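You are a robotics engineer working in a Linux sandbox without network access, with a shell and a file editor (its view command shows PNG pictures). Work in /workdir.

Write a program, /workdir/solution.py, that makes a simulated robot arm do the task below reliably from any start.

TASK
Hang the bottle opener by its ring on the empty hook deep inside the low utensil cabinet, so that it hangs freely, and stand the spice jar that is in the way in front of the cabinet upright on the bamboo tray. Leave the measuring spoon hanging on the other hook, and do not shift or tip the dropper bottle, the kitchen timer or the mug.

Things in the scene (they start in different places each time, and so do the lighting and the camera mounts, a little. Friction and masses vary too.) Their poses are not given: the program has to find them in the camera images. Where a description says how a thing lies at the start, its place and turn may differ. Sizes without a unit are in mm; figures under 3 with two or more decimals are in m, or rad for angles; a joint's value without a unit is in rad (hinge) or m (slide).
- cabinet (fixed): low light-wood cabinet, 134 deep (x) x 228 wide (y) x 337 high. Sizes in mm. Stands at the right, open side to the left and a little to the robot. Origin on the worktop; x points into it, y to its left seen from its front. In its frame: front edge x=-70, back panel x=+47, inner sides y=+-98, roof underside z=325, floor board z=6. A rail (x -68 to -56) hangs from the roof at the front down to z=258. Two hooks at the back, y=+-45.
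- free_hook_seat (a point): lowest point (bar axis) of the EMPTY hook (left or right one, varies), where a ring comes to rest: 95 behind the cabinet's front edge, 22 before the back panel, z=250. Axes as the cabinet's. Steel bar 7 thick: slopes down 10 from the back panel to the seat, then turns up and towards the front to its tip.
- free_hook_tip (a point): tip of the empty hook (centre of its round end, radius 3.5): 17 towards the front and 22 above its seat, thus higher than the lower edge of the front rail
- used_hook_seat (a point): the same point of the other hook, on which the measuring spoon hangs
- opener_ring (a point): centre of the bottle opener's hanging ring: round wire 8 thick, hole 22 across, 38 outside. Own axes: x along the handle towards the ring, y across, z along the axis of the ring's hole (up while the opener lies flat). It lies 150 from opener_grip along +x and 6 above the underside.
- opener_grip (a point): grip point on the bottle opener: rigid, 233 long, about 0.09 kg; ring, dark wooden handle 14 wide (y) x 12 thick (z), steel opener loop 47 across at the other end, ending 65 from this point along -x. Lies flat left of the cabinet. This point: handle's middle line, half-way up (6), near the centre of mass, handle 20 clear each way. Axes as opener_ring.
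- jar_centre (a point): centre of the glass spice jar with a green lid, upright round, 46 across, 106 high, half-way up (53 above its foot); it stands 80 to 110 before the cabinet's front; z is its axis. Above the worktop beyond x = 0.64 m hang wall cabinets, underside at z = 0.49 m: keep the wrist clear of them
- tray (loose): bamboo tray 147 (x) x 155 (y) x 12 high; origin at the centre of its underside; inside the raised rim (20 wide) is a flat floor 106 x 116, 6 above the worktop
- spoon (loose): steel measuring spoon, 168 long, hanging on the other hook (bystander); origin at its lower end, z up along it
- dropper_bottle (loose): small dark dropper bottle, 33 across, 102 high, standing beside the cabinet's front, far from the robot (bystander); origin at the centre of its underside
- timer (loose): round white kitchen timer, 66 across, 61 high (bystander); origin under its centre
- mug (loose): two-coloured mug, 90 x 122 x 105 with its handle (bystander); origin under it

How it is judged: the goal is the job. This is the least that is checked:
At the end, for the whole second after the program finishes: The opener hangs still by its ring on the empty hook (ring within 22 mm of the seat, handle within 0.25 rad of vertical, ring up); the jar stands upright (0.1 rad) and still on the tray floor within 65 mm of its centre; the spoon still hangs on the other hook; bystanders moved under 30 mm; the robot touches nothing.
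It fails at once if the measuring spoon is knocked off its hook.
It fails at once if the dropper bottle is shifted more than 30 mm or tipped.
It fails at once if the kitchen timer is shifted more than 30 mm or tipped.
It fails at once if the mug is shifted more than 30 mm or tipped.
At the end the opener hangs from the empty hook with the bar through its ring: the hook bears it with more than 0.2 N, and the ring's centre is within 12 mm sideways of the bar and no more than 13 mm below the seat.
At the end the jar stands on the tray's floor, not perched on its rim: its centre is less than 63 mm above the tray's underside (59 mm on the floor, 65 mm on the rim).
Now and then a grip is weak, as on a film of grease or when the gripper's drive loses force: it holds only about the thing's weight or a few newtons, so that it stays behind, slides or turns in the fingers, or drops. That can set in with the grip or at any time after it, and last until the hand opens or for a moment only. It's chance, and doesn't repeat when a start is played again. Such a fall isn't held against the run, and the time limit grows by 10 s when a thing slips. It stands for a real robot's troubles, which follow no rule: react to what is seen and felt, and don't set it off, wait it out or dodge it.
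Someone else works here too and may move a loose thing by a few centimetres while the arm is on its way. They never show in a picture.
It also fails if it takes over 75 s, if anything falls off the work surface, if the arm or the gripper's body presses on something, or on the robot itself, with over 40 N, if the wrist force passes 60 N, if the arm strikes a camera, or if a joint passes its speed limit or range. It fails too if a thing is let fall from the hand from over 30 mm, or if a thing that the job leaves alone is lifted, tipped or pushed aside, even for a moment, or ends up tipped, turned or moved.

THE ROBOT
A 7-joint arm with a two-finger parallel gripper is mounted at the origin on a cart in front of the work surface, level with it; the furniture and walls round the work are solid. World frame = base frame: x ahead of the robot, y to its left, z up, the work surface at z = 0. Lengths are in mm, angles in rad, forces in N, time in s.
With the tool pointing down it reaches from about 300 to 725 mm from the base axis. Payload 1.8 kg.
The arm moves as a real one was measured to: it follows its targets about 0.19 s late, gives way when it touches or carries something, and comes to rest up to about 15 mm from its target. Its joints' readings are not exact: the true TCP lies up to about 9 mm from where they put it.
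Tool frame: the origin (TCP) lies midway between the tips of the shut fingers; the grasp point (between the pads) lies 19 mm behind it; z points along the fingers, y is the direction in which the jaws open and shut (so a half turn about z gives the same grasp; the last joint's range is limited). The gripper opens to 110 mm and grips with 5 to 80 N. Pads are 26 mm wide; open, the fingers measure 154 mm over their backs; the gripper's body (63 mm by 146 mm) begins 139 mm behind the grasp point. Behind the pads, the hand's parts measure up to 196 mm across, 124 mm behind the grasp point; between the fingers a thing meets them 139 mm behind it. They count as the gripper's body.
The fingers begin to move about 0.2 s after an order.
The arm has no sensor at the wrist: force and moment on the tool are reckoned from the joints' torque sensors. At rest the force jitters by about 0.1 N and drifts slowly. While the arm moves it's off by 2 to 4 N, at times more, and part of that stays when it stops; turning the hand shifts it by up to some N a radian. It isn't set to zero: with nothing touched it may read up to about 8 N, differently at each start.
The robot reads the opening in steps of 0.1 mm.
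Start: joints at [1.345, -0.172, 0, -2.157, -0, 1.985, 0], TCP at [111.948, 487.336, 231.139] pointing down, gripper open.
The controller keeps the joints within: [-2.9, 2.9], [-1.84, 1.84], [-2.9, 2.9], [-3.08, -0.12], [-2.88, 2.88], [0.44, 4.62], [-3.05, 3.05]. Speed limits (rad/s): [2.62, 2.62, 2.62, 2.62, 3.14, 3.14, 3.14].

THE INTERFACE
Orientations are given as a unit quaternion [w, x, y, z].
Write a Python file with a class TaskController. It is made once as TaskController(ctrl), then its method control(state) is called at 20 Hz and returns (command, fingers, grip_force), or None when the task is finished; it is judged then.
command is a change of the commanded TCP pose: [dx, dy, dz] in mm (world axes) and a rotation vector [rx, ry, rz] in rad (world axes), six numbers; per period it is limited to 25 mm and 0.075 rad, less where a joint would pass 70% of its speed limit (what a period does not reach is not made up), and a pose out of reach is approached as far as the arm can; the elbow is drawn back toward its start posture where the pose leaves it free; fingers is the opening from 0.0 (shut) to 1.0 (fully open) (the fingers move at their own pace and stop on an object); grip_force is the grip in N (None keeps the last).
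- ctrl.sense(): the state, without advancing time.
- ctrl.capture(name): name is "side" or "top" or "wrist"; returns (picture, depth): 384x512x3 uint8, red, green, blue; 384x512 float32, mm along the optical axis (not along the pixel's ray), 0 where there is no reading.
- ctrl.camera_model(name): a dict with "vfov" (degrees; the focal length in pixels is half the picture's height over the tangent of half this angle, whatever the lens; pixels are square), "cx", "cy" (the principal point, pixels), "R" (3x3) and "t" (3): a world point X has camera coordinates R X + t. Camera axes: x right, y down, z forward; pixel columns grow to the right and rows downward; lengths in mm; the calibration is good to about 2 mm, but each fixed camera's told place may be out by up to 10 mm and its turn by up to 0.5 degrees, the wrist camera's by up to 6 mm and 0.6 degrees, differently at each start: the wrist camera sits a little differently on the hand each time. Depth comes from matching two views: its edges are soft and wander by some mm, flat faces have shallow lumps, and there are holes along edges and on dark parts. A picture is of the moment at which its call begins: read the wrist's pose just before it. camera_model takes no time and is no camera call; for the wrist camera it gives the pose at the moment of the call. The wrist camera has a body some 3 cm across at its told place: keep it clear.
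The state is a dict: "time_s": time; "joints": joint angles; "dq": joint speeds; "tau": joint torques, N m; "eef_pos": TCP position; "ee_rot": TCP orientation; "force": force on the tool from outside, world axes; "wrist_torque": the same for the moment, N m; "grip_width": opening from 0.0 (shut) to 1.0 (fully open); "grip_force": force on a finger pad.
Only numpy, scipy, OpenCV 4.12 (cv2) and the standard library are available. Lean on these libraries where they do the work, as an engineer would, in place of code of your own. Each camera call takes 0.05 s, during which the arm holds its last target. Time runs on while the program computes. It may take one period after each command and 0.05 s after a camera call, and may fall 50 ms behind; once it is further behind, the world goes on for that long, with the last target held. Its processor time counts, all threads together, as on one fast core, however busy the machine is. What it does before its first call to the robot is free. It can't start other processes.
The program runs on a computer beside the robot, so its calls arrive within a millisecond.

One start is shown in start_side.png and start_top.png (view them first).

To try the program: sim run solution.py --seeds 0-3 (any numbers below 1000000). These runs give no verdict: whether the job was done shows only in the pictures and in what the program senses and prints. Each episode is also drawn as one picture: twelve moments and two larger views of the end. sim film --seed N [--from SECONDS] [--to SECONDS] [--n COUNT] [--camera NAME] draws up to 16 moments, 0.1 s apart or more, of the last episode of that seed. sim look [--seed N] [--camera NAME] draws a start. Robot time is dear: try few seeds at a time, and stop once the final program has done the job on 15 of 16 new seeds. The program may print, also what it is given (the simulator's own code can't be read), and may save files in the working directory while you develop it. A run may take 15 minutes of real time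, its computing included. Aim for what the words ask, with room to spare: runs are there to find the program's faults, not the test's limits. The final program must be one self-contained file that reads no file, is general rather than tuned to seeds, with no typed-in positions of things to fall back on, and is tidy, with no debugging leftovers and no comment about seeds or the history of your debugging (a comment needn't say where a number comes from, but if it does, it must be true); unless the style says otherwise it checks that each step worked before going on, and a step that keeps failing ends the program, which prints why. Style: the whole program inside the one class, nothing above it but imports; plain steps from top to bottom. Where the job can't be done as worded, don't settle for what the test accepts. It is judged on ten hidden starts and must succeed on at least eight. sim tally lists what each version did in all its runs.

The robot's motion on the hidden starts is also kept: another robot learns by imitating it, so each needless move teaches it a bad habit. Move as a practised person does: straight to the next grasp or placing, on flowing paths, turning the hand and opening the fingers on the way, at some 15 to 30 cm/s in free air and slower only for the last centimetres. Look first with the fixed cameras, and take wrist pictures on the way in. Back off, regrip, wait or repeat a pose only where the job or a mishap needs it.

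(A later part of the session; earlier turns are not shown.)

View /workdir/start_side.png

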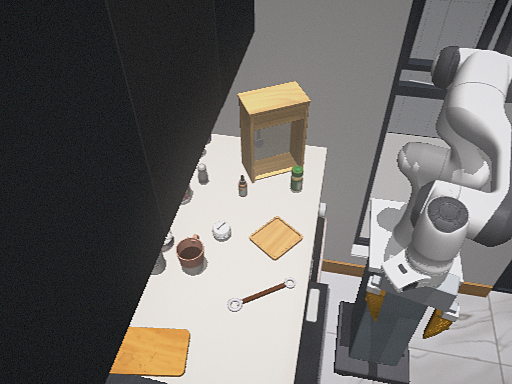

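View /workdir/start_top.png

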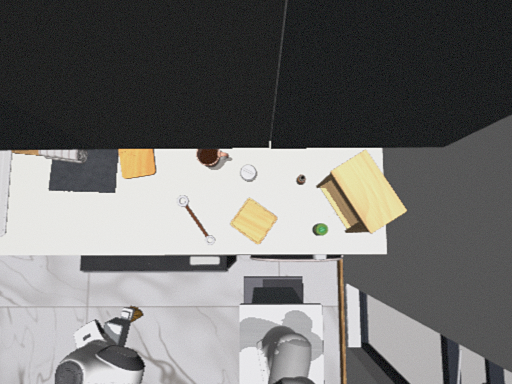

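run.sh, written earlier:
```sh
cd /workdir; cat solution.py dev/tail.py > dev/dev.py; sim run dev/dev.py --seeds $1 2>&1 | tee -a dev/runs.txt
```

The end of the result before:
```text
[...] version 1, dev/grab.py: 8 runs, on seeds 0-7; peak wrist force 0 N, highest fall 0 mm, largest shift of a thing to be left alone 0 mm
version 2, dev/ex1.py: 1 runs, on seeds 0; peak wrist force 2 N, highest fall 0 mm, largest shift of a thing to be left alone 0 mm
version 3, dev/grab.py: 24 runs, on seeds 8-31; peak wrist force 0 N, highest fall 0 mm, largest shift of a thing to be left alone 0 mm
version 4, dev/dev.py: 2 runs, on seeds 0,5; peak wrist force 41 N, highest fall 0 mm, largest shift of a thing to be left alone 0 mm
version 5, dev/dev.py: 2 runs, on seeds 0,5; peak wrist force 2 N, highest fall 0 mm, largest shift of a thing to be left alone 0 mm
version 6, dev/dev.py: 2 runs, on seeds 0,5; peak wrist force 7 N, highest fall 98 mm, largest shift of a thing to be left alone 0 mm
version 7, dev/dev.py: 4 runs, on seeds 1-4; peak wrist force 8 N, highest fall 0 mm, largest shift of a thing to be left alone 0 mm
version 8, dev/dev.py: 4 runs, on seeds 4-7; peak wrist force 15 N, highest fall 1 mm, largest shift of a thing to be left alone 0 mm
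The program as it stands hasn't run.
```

```bash
cd /workdir && cat dev/last.txt | cut -c1-200 | head -150; cat dev/run.sh dev/tail.py | head -10; cat dev/lg.py; cat dev/mock.py; ls pics | head -40
```

View /workdir/start_top.png

```text
seed 4: ran (31.1 s)
  peaks (forces smoothed over 0.04 s; joint_speed as a share of its limit): {'wrist_N': 15.26, 'joint_speed': 0.56}
  printed:
    LOG 18500050
    0.1 s: DBG route 1 room 36
    4.8 s: DBG jar [ 7.6 -0.3 -6.7] [-0.11  0.01 -0.99] 40
    5.2 s: DBG jar [ 7.7  0.3 -6.7] [-0.12 -0.   -0.99] 40
    5.2 s: DBG route 1 room 48
    5.5 s: DBG jar [ 7.6  0.  -6.6] [-0.12  0.   -0.99] 40
    5.8 s: DBG jar [ 7.7 -0.4 -6.6] [-0.12  0.   -0.99] 40
    6.0 s: DBG jar [ 7.6 -0.2 -6.7] [-0.12  0.   -0.99] 40
    6.3 s: DBG jar [ 7.7 -0.5 -6.7] [-0.11  0.01 -0.99] 40
    6.7 s: DBG jar [ 7.6  0.2 -6.7] [-0.11  0.01 -0.99] 40
    7.0 s: DBG jar [ 7.7 -0.3 -6.7] [-0.12  0.   -0.99] 40
    7.2 s: DBG jar [ 7.7 -0.3 -6.6] [-0.12 -0.   -0.99] 40
    7.5 s: DBG jar [ 7.7 -0.2 -6.6] [-0.12  0.   -0.99] 40
    7.8 s: DBG jar [ 7.6 -0.2 -6.7] [-0.11  0.01 -0.99] 40
    8.2 s: DBG jar [ 7.8 -0.2 -6.6] [-0.12  0.   -0.99] 40
    9.4 s: DBG placed 1.7 59.0 [-0.01  0.    1.  ]
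    9.4 s: DBG route 1 room 4
    9.8 s: DBG opener change [ 1.916e+01 -1.370e+00  5.190e+00 -1.000e-02] [289, 753]
    10.1 s: DBG opener change [ 0.56 -1.03  0.15 -0.  ] [337, 815]
    10.3 s: DBG opener change [-1.97  0.08 -0.85  0.  ] [171, 481]
    10.7 s: DBG opener change [-1.95  1.39 -0.6   0.  ] [430, 1081]
    12.2 s: DBG route 4 room 7
    12.5 s: DBG ring [122.3  -2.5 -36.6] 0.27 g60 w10.8 tip [ 530.8 -285.9  280.1] at [-503.5  -21.     5.5]
    12.8 s: DBG ring [121.8  -2.3 -36.8] 0.27 g60 w10.8 tip [ 530.8 -285.9  280.1] at [-507.2  -24.7   31.1]
    13.1 s: DBG ring [121.7  -2.7 -36.9] 0.27 g60 w10.8 tip [ 531.4 -286.1  280. ] at [-537.1  -59.2   86.6]
    13.4 s: DBG ring [121.9  -2.7 -36.8] 0.27 g60 w10.8 tip [ 530.5 -286.3  280.7] at [-541.7  -64.3  107.5]
    13.7 s: DBG ring [122.   -2.8 -36.7] 0.27 g60 w10.8 tip [ 530.9 -285.   282.7] at [-549.9  -41.   119.9]
    14.0 s: DBG ring [121.7  -2.2 -36.9] 0.27 g60 w10.8 tip [ 531.8 -283.4  283.9] at [-533.4   -6.2  137.5]
    14.3 s: DBG ring [122.   -2.5 -36.9] 0.27 g60 w10.8 tip [ 532.  -283.2  284.1] at [-509.6   15.9  144.3]
    14.6 s: DBG ring [122.1  -2.9 -36.7] 0.27 g60 w10.8 tip [ 532.5 -281.1  285. ] at [-469.5   37.   155.5]
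    14.9 s: DBG ring [122.2  -3.  -37. ] 0.27 g60 w10.8 tip [ 533.5 -280.9  284.4] at [-419.4   59.3  173.5]
    15.2 s: DBG ring [122.2  -2.9 -36.9] 0.27 g60 w10.8 tip [ 534.1 -280.6  284.2] at [-378.1   60.6  178. ]
    15.5 s: DBG ring [122.3  -2.6 -36.8] 0.27 g60 w10.8 tip [ 536.2 -280.6  283.5] at [-327.    49.8  185.2]
    15.8 s: DBG ring [122.1  -2.5 -36.9] 0.27 g60 w10.8 tip [ 536.5 -280.9  283.1] at [-279.2   41.7  198.5]
    16.1 s: DBG ring [122.2  -2.7 -37.1] 0.27 g60 w10.8 tip [ 536.3 -281.5  283.2] at [-255.1   26.4  204.8]
    16.4 s: DBG ring [122.3  -2.7 -37. ] 0.27 g60 w10.8 tip [ 536.5 -281.9  282.9] at [-219.1    9.9  206.3]
    16.7 s: DBG ring [122.3  -2.5 -36.9] 0.27 g60 w10.8 tip [ 536.2 -282.7  282.8] at [-196.8    6.1  220.1]
    17.0 s: DBG ring [122.1  -2.6 -36.8] 0.27 g60 w10.8 tip [ 536.  -283.4  282.2] at [-187.8   -5.5  221.9]
    17.3 s: DBG ring [121.8  -1.8 -36.7] 0.27 g60 w10.8 tip [ 536.  -284.   281.2] at [-171.4  -12.5  219.7]
    17.6 s: DBG ring [121.7  -1.9 -36.7] 0.27 g60 w10.8 tip [ 541.1 -296.   280.9] at [-164.   -18.7  237. ]
    17.9 s: DBG ring [121.5  -1.7 -36.7] 0.27 g60 w10.8 tip [ 540.9 -296.8  281. ] at [-137.   -11.4  228.2]
    18.2 s: DBG ring [122.   -2.4 -36.6] 0.27 g60 w10.8 tip [ 540.  -297.   280.5] at [-84.6  -6.6 224.6]
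    18.5 s: DBG ring [122.   -2.6 -36.6] 0.27 g60 w10.8 tip [ 539.3 -297.2  280.1] at [-38.7  -1.2 229.4]
    18.8 s: DBG ring [121.9  -2.6 -36.7] 0.27 g60 w10.8 tip [ 539.  -297.4  280.2] at [-21.9   3.  249.9]
    19.1 s: DBG ring [122.1  -2.6 -36.4] 0.27 g60 w10.8 tip [ 539.1 -297.7  280.4] at [-17.8   3.1 278.7]
    19.4 s: DBG ring [121.9  -2.6 -37. ] 0.27 g60 w10.8 tip [ 539.  -297.6  280.6] at [-13.5   1.8 280.5]
    19.7 s: DBG ring [122.   -2.6 -36.8] 0.27 g60 w10.8 tip [ 538.9 -297.8  280.6] at [-10.1  -2.7 281. ]
    20.0 s: DBG ring [121.8  -2.6 -37.5] 0.28 g60 w10.8 tip [ 538.9 -297.8  280.4] at [ -7.7  -0.7 277.4]
    20.3 s: DBG ring [121.7  -2.6 -38.1] 0.28 g60 w10.8 tip [ 538.8 -297.3  280.4] at [ 11.   -3.8 270.4]
    20.6 s: DBG ring [121.9  -2.6 -37.3] 0.28 g60 w10.8 tip [ 538.7 -297.4  280.4] at [ 14.3  -0.6 263.1]
    20.9 s: DBG ring [122.   -2.6 -37.2] 0.28 g60 w10.8 tip [ 538.6 -297.2  280.4] at [ 14.1   3.9 257.7]
    21.2 s: DBG ring [122.2  -2.6 -36.8] 0.27 g60 w10.8 tip [ 538.8 -296.7  280.3] at [ 26.4  -1.1 257.2]
    21.5 s: DBG ring [122.4  -2.6 -36.1] 0.26 g60 w10.8 tip [ 539.1 -296.9  280.3] at [ 23.6   3.2 257.8]
    21.8 s: DBG ring [122.   -2.6 -37.4] 0.27 g60 w10.8 tip [ 539.3 -296.6  280.3] at [ 18.3   3.6 253.5]
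    23.0 s: DBG seat True [-0.6  0.8 -1.9] [121.   -2.8 -40.1] [1808, 0, 366, 740, 0, 0]
    25.3 s: DBG swing [0.007 0.044] [[0.003, 0.007, -0.007, -0.006, -0.005], [0.027, -0.009, -0.049, -0.035, 0.015]]
    25.3 s: the opener swings
    29.8 s: DBG swing [0.004 0.002] [[0.005, -0.001, -0.003, -0.002, 0.0], [-0.004, -0.011, -0.003, -0.008, -0.004]]
    29.8 s: the jar stands on the tray and the opener hangs on its hook
seed 5: ran (36.05 s)
  peaks (forces smoothed over 0.04 s; joint_speed as a share of its limit): {'wrist_N': 9.43, 'joint_speed': 0.51}
  printed:
    LOG 18500038
    0.1 s: DBG route 1 room 7
    3.0 s: the jar is not where it was
    3.2 s: DBG route 1 room 3
    5.3 s: DBG jar [ 4.2  0.5 -4.4] [-0.12 -0.01 -0.99] 40
    5.7 s: DBG jar [ 3.9  0.8 -4.4] [-0.11 -0.02 -0.99] 40
    5.7 s: DBG route 1 room 13
    6.0 s: DBG jar [ 3.9  0.7 -4.4] [-0.12 -0.01 -0.99] 40
    6.2 s: DBG jar [ 4.   0.9 -4.4] [-0.12 -0.02 -0.99] 40
    6.5 s: DBG jar [ 3.8  0.8 -4.4] [-0.12 -0.02 -0.99] 40
    6.8 s: DBG jar [ 3.9  0.9 -4.4] [-0.12 -0.02 -0.99] 40
    7.2 s: DBG jar [ 3.9  0.9 -4.4] [-0.12 -0.01 -0.99] 40
    8.3 s: DBG placed 6.4 58.7 [-0.03  0.01  1.  ]
    8.3 s: DBG route 1 room 3
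    9.8 s: DBG opener change [ 5.38 -4.65  3.68  0.02] [104, 323]
    10.2 s: DBG opener change [-2.14  2.02  0.39  0.01] [185, 458]
    10.4 s: DBG opener change [ 3.22  0.14  0.75 -0.02] [389, 761]
    10.8 s: DBG opener change [-1.36  1.24  0.56  0.  ] [454, 1024]
    12.7 s: DBG route 108 room -7
    12.7 s: DBG ring [112.1  -0.2 -35.9] 0.28 g60 w10.8 tip [ 601.9 -135.2  283.7] at [-403.4 -161.9    8.8]
    13.0 s: DBG ring [111.8  -0.4 -35.8] 0.28 g60 w10.8 tip [ 601.9 -135.2  283.7] at [-407.9 -164.8   40.6]
    13.3 s: DBG ring [111.8  -0.5 -35.8] 0.28 g60 w10.8 tip [ 601.9 -135.2  283.7] at [-426.9 -197.7   85.8]
    13.6 s: DBG ring [111.8  -0.5 -35.8] 0.28 g60 w10.8 tip [ 601.9 -135.2  283.7] at [-450.2 -243.5  147.1]
    13.9 s: DBG ring [111.8  -0.5 -35.8] 0.28 g60 w10.8 tip [ 601.9 -135.2  283.7] at [-407.  -217.4  175.4]
    14.2 s: DBG ring [111.9  -0.5 -35.7] 0.28 g60 w10.8 tip [ 601.9 -135.2  283.7] at [-335.8 -142.4  194.1]
    14.5 s: DBG ring [111.9  -0.5 -35.7] 0.28 g60 w10.8 tip [ 600.9 -136.   283.9] at [-280.2  -86.7  209.4]
    14.8 s: DBG ring [111.8  -0.5 -35.8] 0.28 g60 w10.8 tip [ 601.  -136.2  283. ] at [-208.7  -40.8  216.5]
    15.1 s: DBG ring [111.8  -0.5 -35.8] 0.28 g60 w10.8 tip [ 601.1 -134.2  283.3] at [-143.7   -4.7  227.1]
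    15.2 s: the wrist camera has not made out the cabinet
    16.3 s: DBG ring [111.8  -0.5 -35.9] 0.28 g60 w10.8 tip [ 601.3 -134.   283.2] at [-144.2    2.7  229.4]
    16.6 s: DBG ring [111.8  -0.5 -35.8] 0.28 g60 w10.8 tip [ 601.5 -134.   283.1] at [-118.5    1.7  230.8]
    16.6 s: the wrist camera has not made out the cabinet
    17.8 s: DBG ring [111.8  -0.5 -36. ] 0.28 g60 w10.8 tip [ 601.2 -134.2  283.2] at [-145.7    3.2  230.4]
    18.1 s: DBG ring [111.9  -0.5 -35.8] 0.28 g60 w10.8 tip [ 601.5 -134.   283.2] at [-119.9    1.2  230. ]
    18.1 s: the wrist camera has not made out the cabinet
    18.9 s: the wrist camera has not made out the cabinet
    18.9 s: DBG route 2 room -5
    22.2 s: the opener has to be taken anew
    22.7 s: DBG route 1 room 90
    25.1 s: DBG route 108 room -4
    25.2 s: DBG ring [115.7   0.4 -36.6] 0.28 g60 w10.8 tip [ 601.5 -134.   283.2] at [-402.3 -156.9   10.5]
    25.5 s: DBG ring [115.5   0.4 -36.9] 0.28 g60 w10.8 tip [ 601.5 -134.   283.2] at [-405.3 -156.2   43. ]
    25.8 s: DBG ring [115.2   0.3 -36.8] 0.28 g60 w10.8 tip [ 601.5 -134.   283.2] at [-387.5 -154.4   96.2]
    26.1 s: DBG ring [115.3   0.3 -36.6] 0.28 g60 w10.8 tip [ 601.5 -134.   283.2] at [-336.1 -122.7  154.2]
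    26.4 s: DBG ring [115.3   0.3 -36.6] 0.28 g60 w10.8 tip [ 600.4 -136.8  282.8] at [-292.2  -78.6  177.4]
    26.7 s: DBG ring [115.3   0.3 -36.6] 0.28 g60 w10.8 tip [ 599.9 -136.3  283.2] at [-246.7  -40.   204.5]
    27.0 s: DBG ring [115.3   0.3 -36.4] 0.28 g60 w10.8 tip [ 599.3 -136.   283.1] at [-190.2   -7.3  222.4]
    27.3 s: DBG ring [115.3   0.3 -36.5] 0.28 g60 w10.8 tip [ 603.1 -139.6  282.4] at [-138.1    0.6  223.6]
    27.6 s: DBG ring [115.3   0.3 -36.5] 0.28 g60 w10.8 tip [ 602.9 -139.7  282. ] at [-95.1  -1.2 228.9]
    27.9 s: DBG ring [114.9   0.5 -36.4] 0.28 g60 w10.8 tip [ 602.9 -139.4  281.6] at [-44.8   0.6 227.6]
    28.2 s: DBG ring [114.9   0.5 -36.5] 0.28 g60 w10.8 tip [ 602.9 -139.9  281.5] at [-23.5  -1.9 243.8]
    28.5 s: DBG ring [115.    0.5 -36.3] 0.28 g60 w10.8 tip [ 602.9 -140.8  282. ] at [-19.3   0.  275.8]
    28.8 s: DBG ring [114.9   0.5 -36.6] 0.28 g60 w10.8 tip [ 603.2 -140.8  282.1] at [-17.6   1.1 281.8]
    29.1 s: DBG ring [115.    0.5 -36.2] 0.27 g60 w10.8 tip [ 603.3 -140.8  282.2] at [-13.7   0.  281. ]
    29.4 s: DBG ring [114.9   0.5 -36.5] 0.28 g60 w10.8 tip [ 603.4 -140.8  281.9] at [ -5.6  -1.9 279.4]
    29.7 s: DBG ring [114.6   0.5 -37.5] 0.29 g60 w10.8 tip [ 603.3 -140.6  281.7] at [  4.5  -1.1 273.5]
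    30.0 s: DBG ring [114.6   0.5 -37.4] 0.29 g60 w10.8 tip [ 603.1 -140.4  281.6] at [ 13.6  -1.7 264.8]
    30.3 s: DBG ring [114.9   0.5 -36.6] 0.28 g60 w10.8 tip [ 603.  -140.1  281.2] at [ 17.5   1.  257.6]
    30.6 s: DBG ring [114.8   0.5 -36.9] 0.28 g60 w10.8 tip [ 603.  -139.6  280.7] at [ 21.1   2.6 253.3]
    30.9 s: DBG ring [115.    0.5 -36.4] 0.28 g60 w10.8 tip [ 603.1 -139.   280.4] at [ 23.8   1.1 252.1]
    31.2 s: DBG ring [115.    0.5 -36.4] 0.28 g60 w10.8 tip [ 603.2 -138.3  280.4] at [ 24.2  -2.9 253.7]
    32.5 s: DBG seat True [ 1.   0.6 -1.5] [115.3   0.6 -35.7] [1744, 0, 1069, 929, 0, 0]
    34.8 s: DBG swing [0.003 0.009] [[-0.001, -0.009, -0.004, -0.003, -0.002], [-0.011, -0.01, -0.006, 0.003, 0.005]]
    34.8 s: the jar stands on the tray and the opener hangs on its hook
seed 6: ran (30.15 s)
  peaks (forces smoothed over 0.04 s; joint_speed as a share of its limit): {'wrist_N': 4.43, 'joint_speed': 0.62}
  printed:
    LOG 18500948
    0.1 s: DBG route 1 room 34
    4.7 s: DBG jar [ 4.  -0.1 -7.5] [-0.11 -0.01 -0.99] 11
    5.0 s: DBG jar [ 3.9 -0.1 -7.5] [-0.11 -0.   -0.99] 11
    5.0 s: DBG route 1 room 32
    5.2 s: DBG jar [ 4.  -0.3 -7.5] [-0.11 -0.   -0.99] 11
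    5.5 s: DBG jar [ 4.   0.  -7.5] [-0.11 -0.   -0.99] 11
    5.8 s: DBG jar [ 3.9 -0.  -7.5] [-0.11 -0.   -0.99] 11
    6.2 s: DBG jar [ 3.8 -0.4 -7.5] [-0.1   0.   -0.99] 11
    6.5 s: DBG jar [ 3.7  0.1 -7.4] [-0.1  -0.   -0.99] 11
    6.8 s: DBG jar [ 3.8 -0.2 -7.4] [-0.1   0.   -0.99] 11
    7.0 s: DBG jar [ 3.6 -0.  -7.5] [-0.1  -0.   -0.99] 11
    7.3 s: DBG jar [ 3.7 -0.1 -7.4] [-0.1   0.   -0.99] 11
    7.7 s: DBG jar [ 3.8  0.2 -7.4] [-0.11 -0.   -0.99] 11
    8.0 s: DBG jar [ 3.8  0.3 -7.4] [-0.11 -0.01 -0.99] 11
    8.2 s: DBG jar [ 3.9  0.  -7.4] [-0.11 -0.   -0.99] 11
    9.4 s: DBG placed 4.5 59.1 [-0.02  0.02  1.  ]
    9.4 s: DBG route 1 room 21
cd /workdir; cat solution.py dev/tail.py > dev/dev.py; sim run dev/dev.py --seeds $1 2>&1 | tee -a dev/runs.txt


import pickle, time
_Base = TaskController
class _Tap:
    def __init__(s, c, f): s.c, s.f = c, f
    def roll(s):
        if s.f.tell() > 5e7: s.f.close(); s.f = open(s.f.name + '+', 'wb')
    def sense(s): return s.c.sense()
import sys;sys.path[:0]=['/workdir','/workdir/dev']
from off import *
from scipy.spatial.transform import Rotation as R
def load(name):
    S=[];P=[]
    for fn in sorted(glob.glob('/workdir/logs/%s.pkl*'%name)):
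      f=open(fn,'rb')
      while True:
        try:r=pickle.load(f)
        except Exception:break
        if r[0]=='pic' and r[-1].dtype=='u2': r=r[:-1]+(r[-1].astype('f4')/16,)
        (S if r[0]=='st' else P).append(r[1:])
    return S,P
def ctl(S,P,t):
    p=min([p for p in P if p[0]=='wrist'],key=lambda p:abs(p[1]['time_s']-t))
    c=TaskController(Fake({'st':p[1],'wrist':p[2:]}));s=[s for s in S if s[0]['time_s']<=p[1]['time_s']][-1]
    c.__dict__.update(s[4]);return c
if __name__=='__main__':
    S,P=load(sys.argv[2]);a,b=float(sys.argv[3]),float(sys.argv[4])
    if sys.argv[1]=='s':
        c=TaskController(Fake({'st':S[0][0]}))
        for st,r,ref,trim,o in [s for s in S if a<=s[0]['time_s']<=b][::int(sys.argv[5])]:
            p,t=c.tool_of(ref);Rm=R.from_quat(st['ee_rot'],scalar_first=True);x=''
            if o['held'] is not None:
                c.cabinet=o['cabinet'];x=(c.in_cabinet(st['eef_pos']+Rm.apply(o['held'].centre))-[0,o['hook_y'],0]).round(1)
            print('%.2f'%st['time_s'],st['eef_pos'].round(1),'e',(st['eef_pos']-p).round(1),'tr',trim[:3].round(0),'F',st['force'].round(1),'q7 %.2f w %.1f g %.0f'%(st['joints'][6],110*st['grip_width'],st['grip_force']),x)
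    else:
        W=[p for p in P if p[0]=='wrist' and a<=p[1]['time_s']<=b];n=int(sys.argv[5])
        W=[W[i] for i in np.unique(np.linspace(0,len(W)-1,n).round().astype(int))];ims=[]
        for p in W:
            im=(255*(p[3][...,::-1]/255)**.7).astype('u1').copy();cv2.putText(im,'%.2f'%p[1]['time_s'],(5,20),0,.7,(0,0,255),2);ims.append(im)
            if sys.argv[1]=='d':
                z=cv2.applyColorMap(np.clip((p[4]-120)*1.5,0,255).astype('u1'),cv2.COLORMAP_TURBO);z[p[4]==0]=0;ims.append(z)
        while len(ims)%4:ims.append(ims[0]*0)
        cv2.imwrite('/workdir/dev/a.png',np.vstack([np.hstack(ims[i:i+4]) for i in range(0,len(ims),4)]))
# kinematic dry run on the logged layouts: route choice, clearances and joint ranges
import sys;sys.path[:0]=['/workdir','/workdir/dev']
from off import *
from kin import *
from types import SimpleNamespace as N
class Arm(Fake):
    def __init__(s,d):
        s.d=d;s.t=0;s.p=d['st']['eef_pos'].copy();s.r=R.from_quat(d['st']['ee_rot'],scalar_first=True);s.h=[(s.p,s.r)]*4;s.w=110;s.q=Q0.copy();s.Q=[]
    def sense(s): p,r=s.h[-4];return dict(time_s=s.t,eef_pos=p,ee_rot=r.as_quat(scalar_first=True),force=np.zeros(3),grip_width=s.w/110,grip_force=50)
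class Dry(TaskController):
    def survey(s):
        super().survey();s.hook_y=s.HY
        if s.FLIP: s.opener=N(centre=s.opener.centre-191*s.opener.axis,axis=-s.opener.axis)
        s.look=lambda n:(setattr(s,'last_look',s.now),N(place=s.place,turn=s.turn,near=False,eye=s.place))[1]
        s.find_jar=s.find_tray=s.find_opener=s.find_held_opener=s.refit_cabinet=s.refit_bystanders=lambda *a:None;s.cabinet.fitted=True
    def servo(s):
        s.cabinet.fitted=True
        p,r=s.tool_of(s.reference(s.now+.05,s.goal,s.strokes));c=np.r_[p-s.sent_place,(r*s.sent_turn.inv()).as_rotvec()];s.sent_place,s.sent_turn=p,r
        s.strokes=[k for k in s.strokes if k[0]+k[1]+2>s.now];return c
    def leave_jar(s):
        s.jar=N(centre=s.tray.centre+[0,0,59],axis=s.UP);return super().leave_jar()
    def report(s,t):
        if 'route' in t or 'DBG' not in t: s.out.append(t.replace('DBG route','').replace('room',''))
    def seat_ring(s):
        yield from s.follow();raise RuntimeError('ok')
    def check_jar(s,v):pass
def run(a):
    i,f,hy,flip=a;d=pickle.load(open(f,'rb'));A=Arm(d);c=Dry(A);c.HY=hy;c.FLIP=flip;c.out=[]
    while True:
        r=c.control(None)
        if r is None:break
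        A.p=A.p+r[0][:3];A.r=R.from_rotvec(r[0][3:])*A.r;A.h.append((A.p,A.r));A.t+=.05
        A.w=max(110*r[1],44 if c.grip==40 else 12);A.q=ikstep(A.q,A.p,A.r.as_matrix());A.Q.append(A.q)
    Q=np.array(A.Q);m=np.minimum(Q-LO,HI-Q).min(0)
    return '%d %d %d %s | j%d %.2f v%.2f t%.1f %s'%(i,hy,flip,' '.join(c.out).replace('giving up: ','')[:70],m.argmin()+1,m.min(),(abs(np.diff(Q,axis=0))*20/([2.62]*4+[3.14]*3)).max(),A.t,np.unravel_index((abs(np.diff(Q,axis=0))/([2.62]*4+[3.14]*3)).argmax(),(len(Q)-1,7)))
if __name__=='__main__':
    from multiprocessing import Pool
    F=sorted(glob.glob('data/g*.pkl'))
    print('\n'.join(Pool(4).map(run,[(i,f,hy,fl) for i,f in enumerate(F) for hy,fl in((45,0),(-45,0),(45,1))])))
film_35_0.png
film_35_5.png
film_37_0.png
film_37_5.png
film_39_0.png
film_39_5.png
film_43_1.png
film_43_2.png
film_43_3.png
film_43_4.png
film_47_4.png
film_47_5.png
film_47_6.png
film_47_7.png
film_9_0.png
part_0_5.png
```

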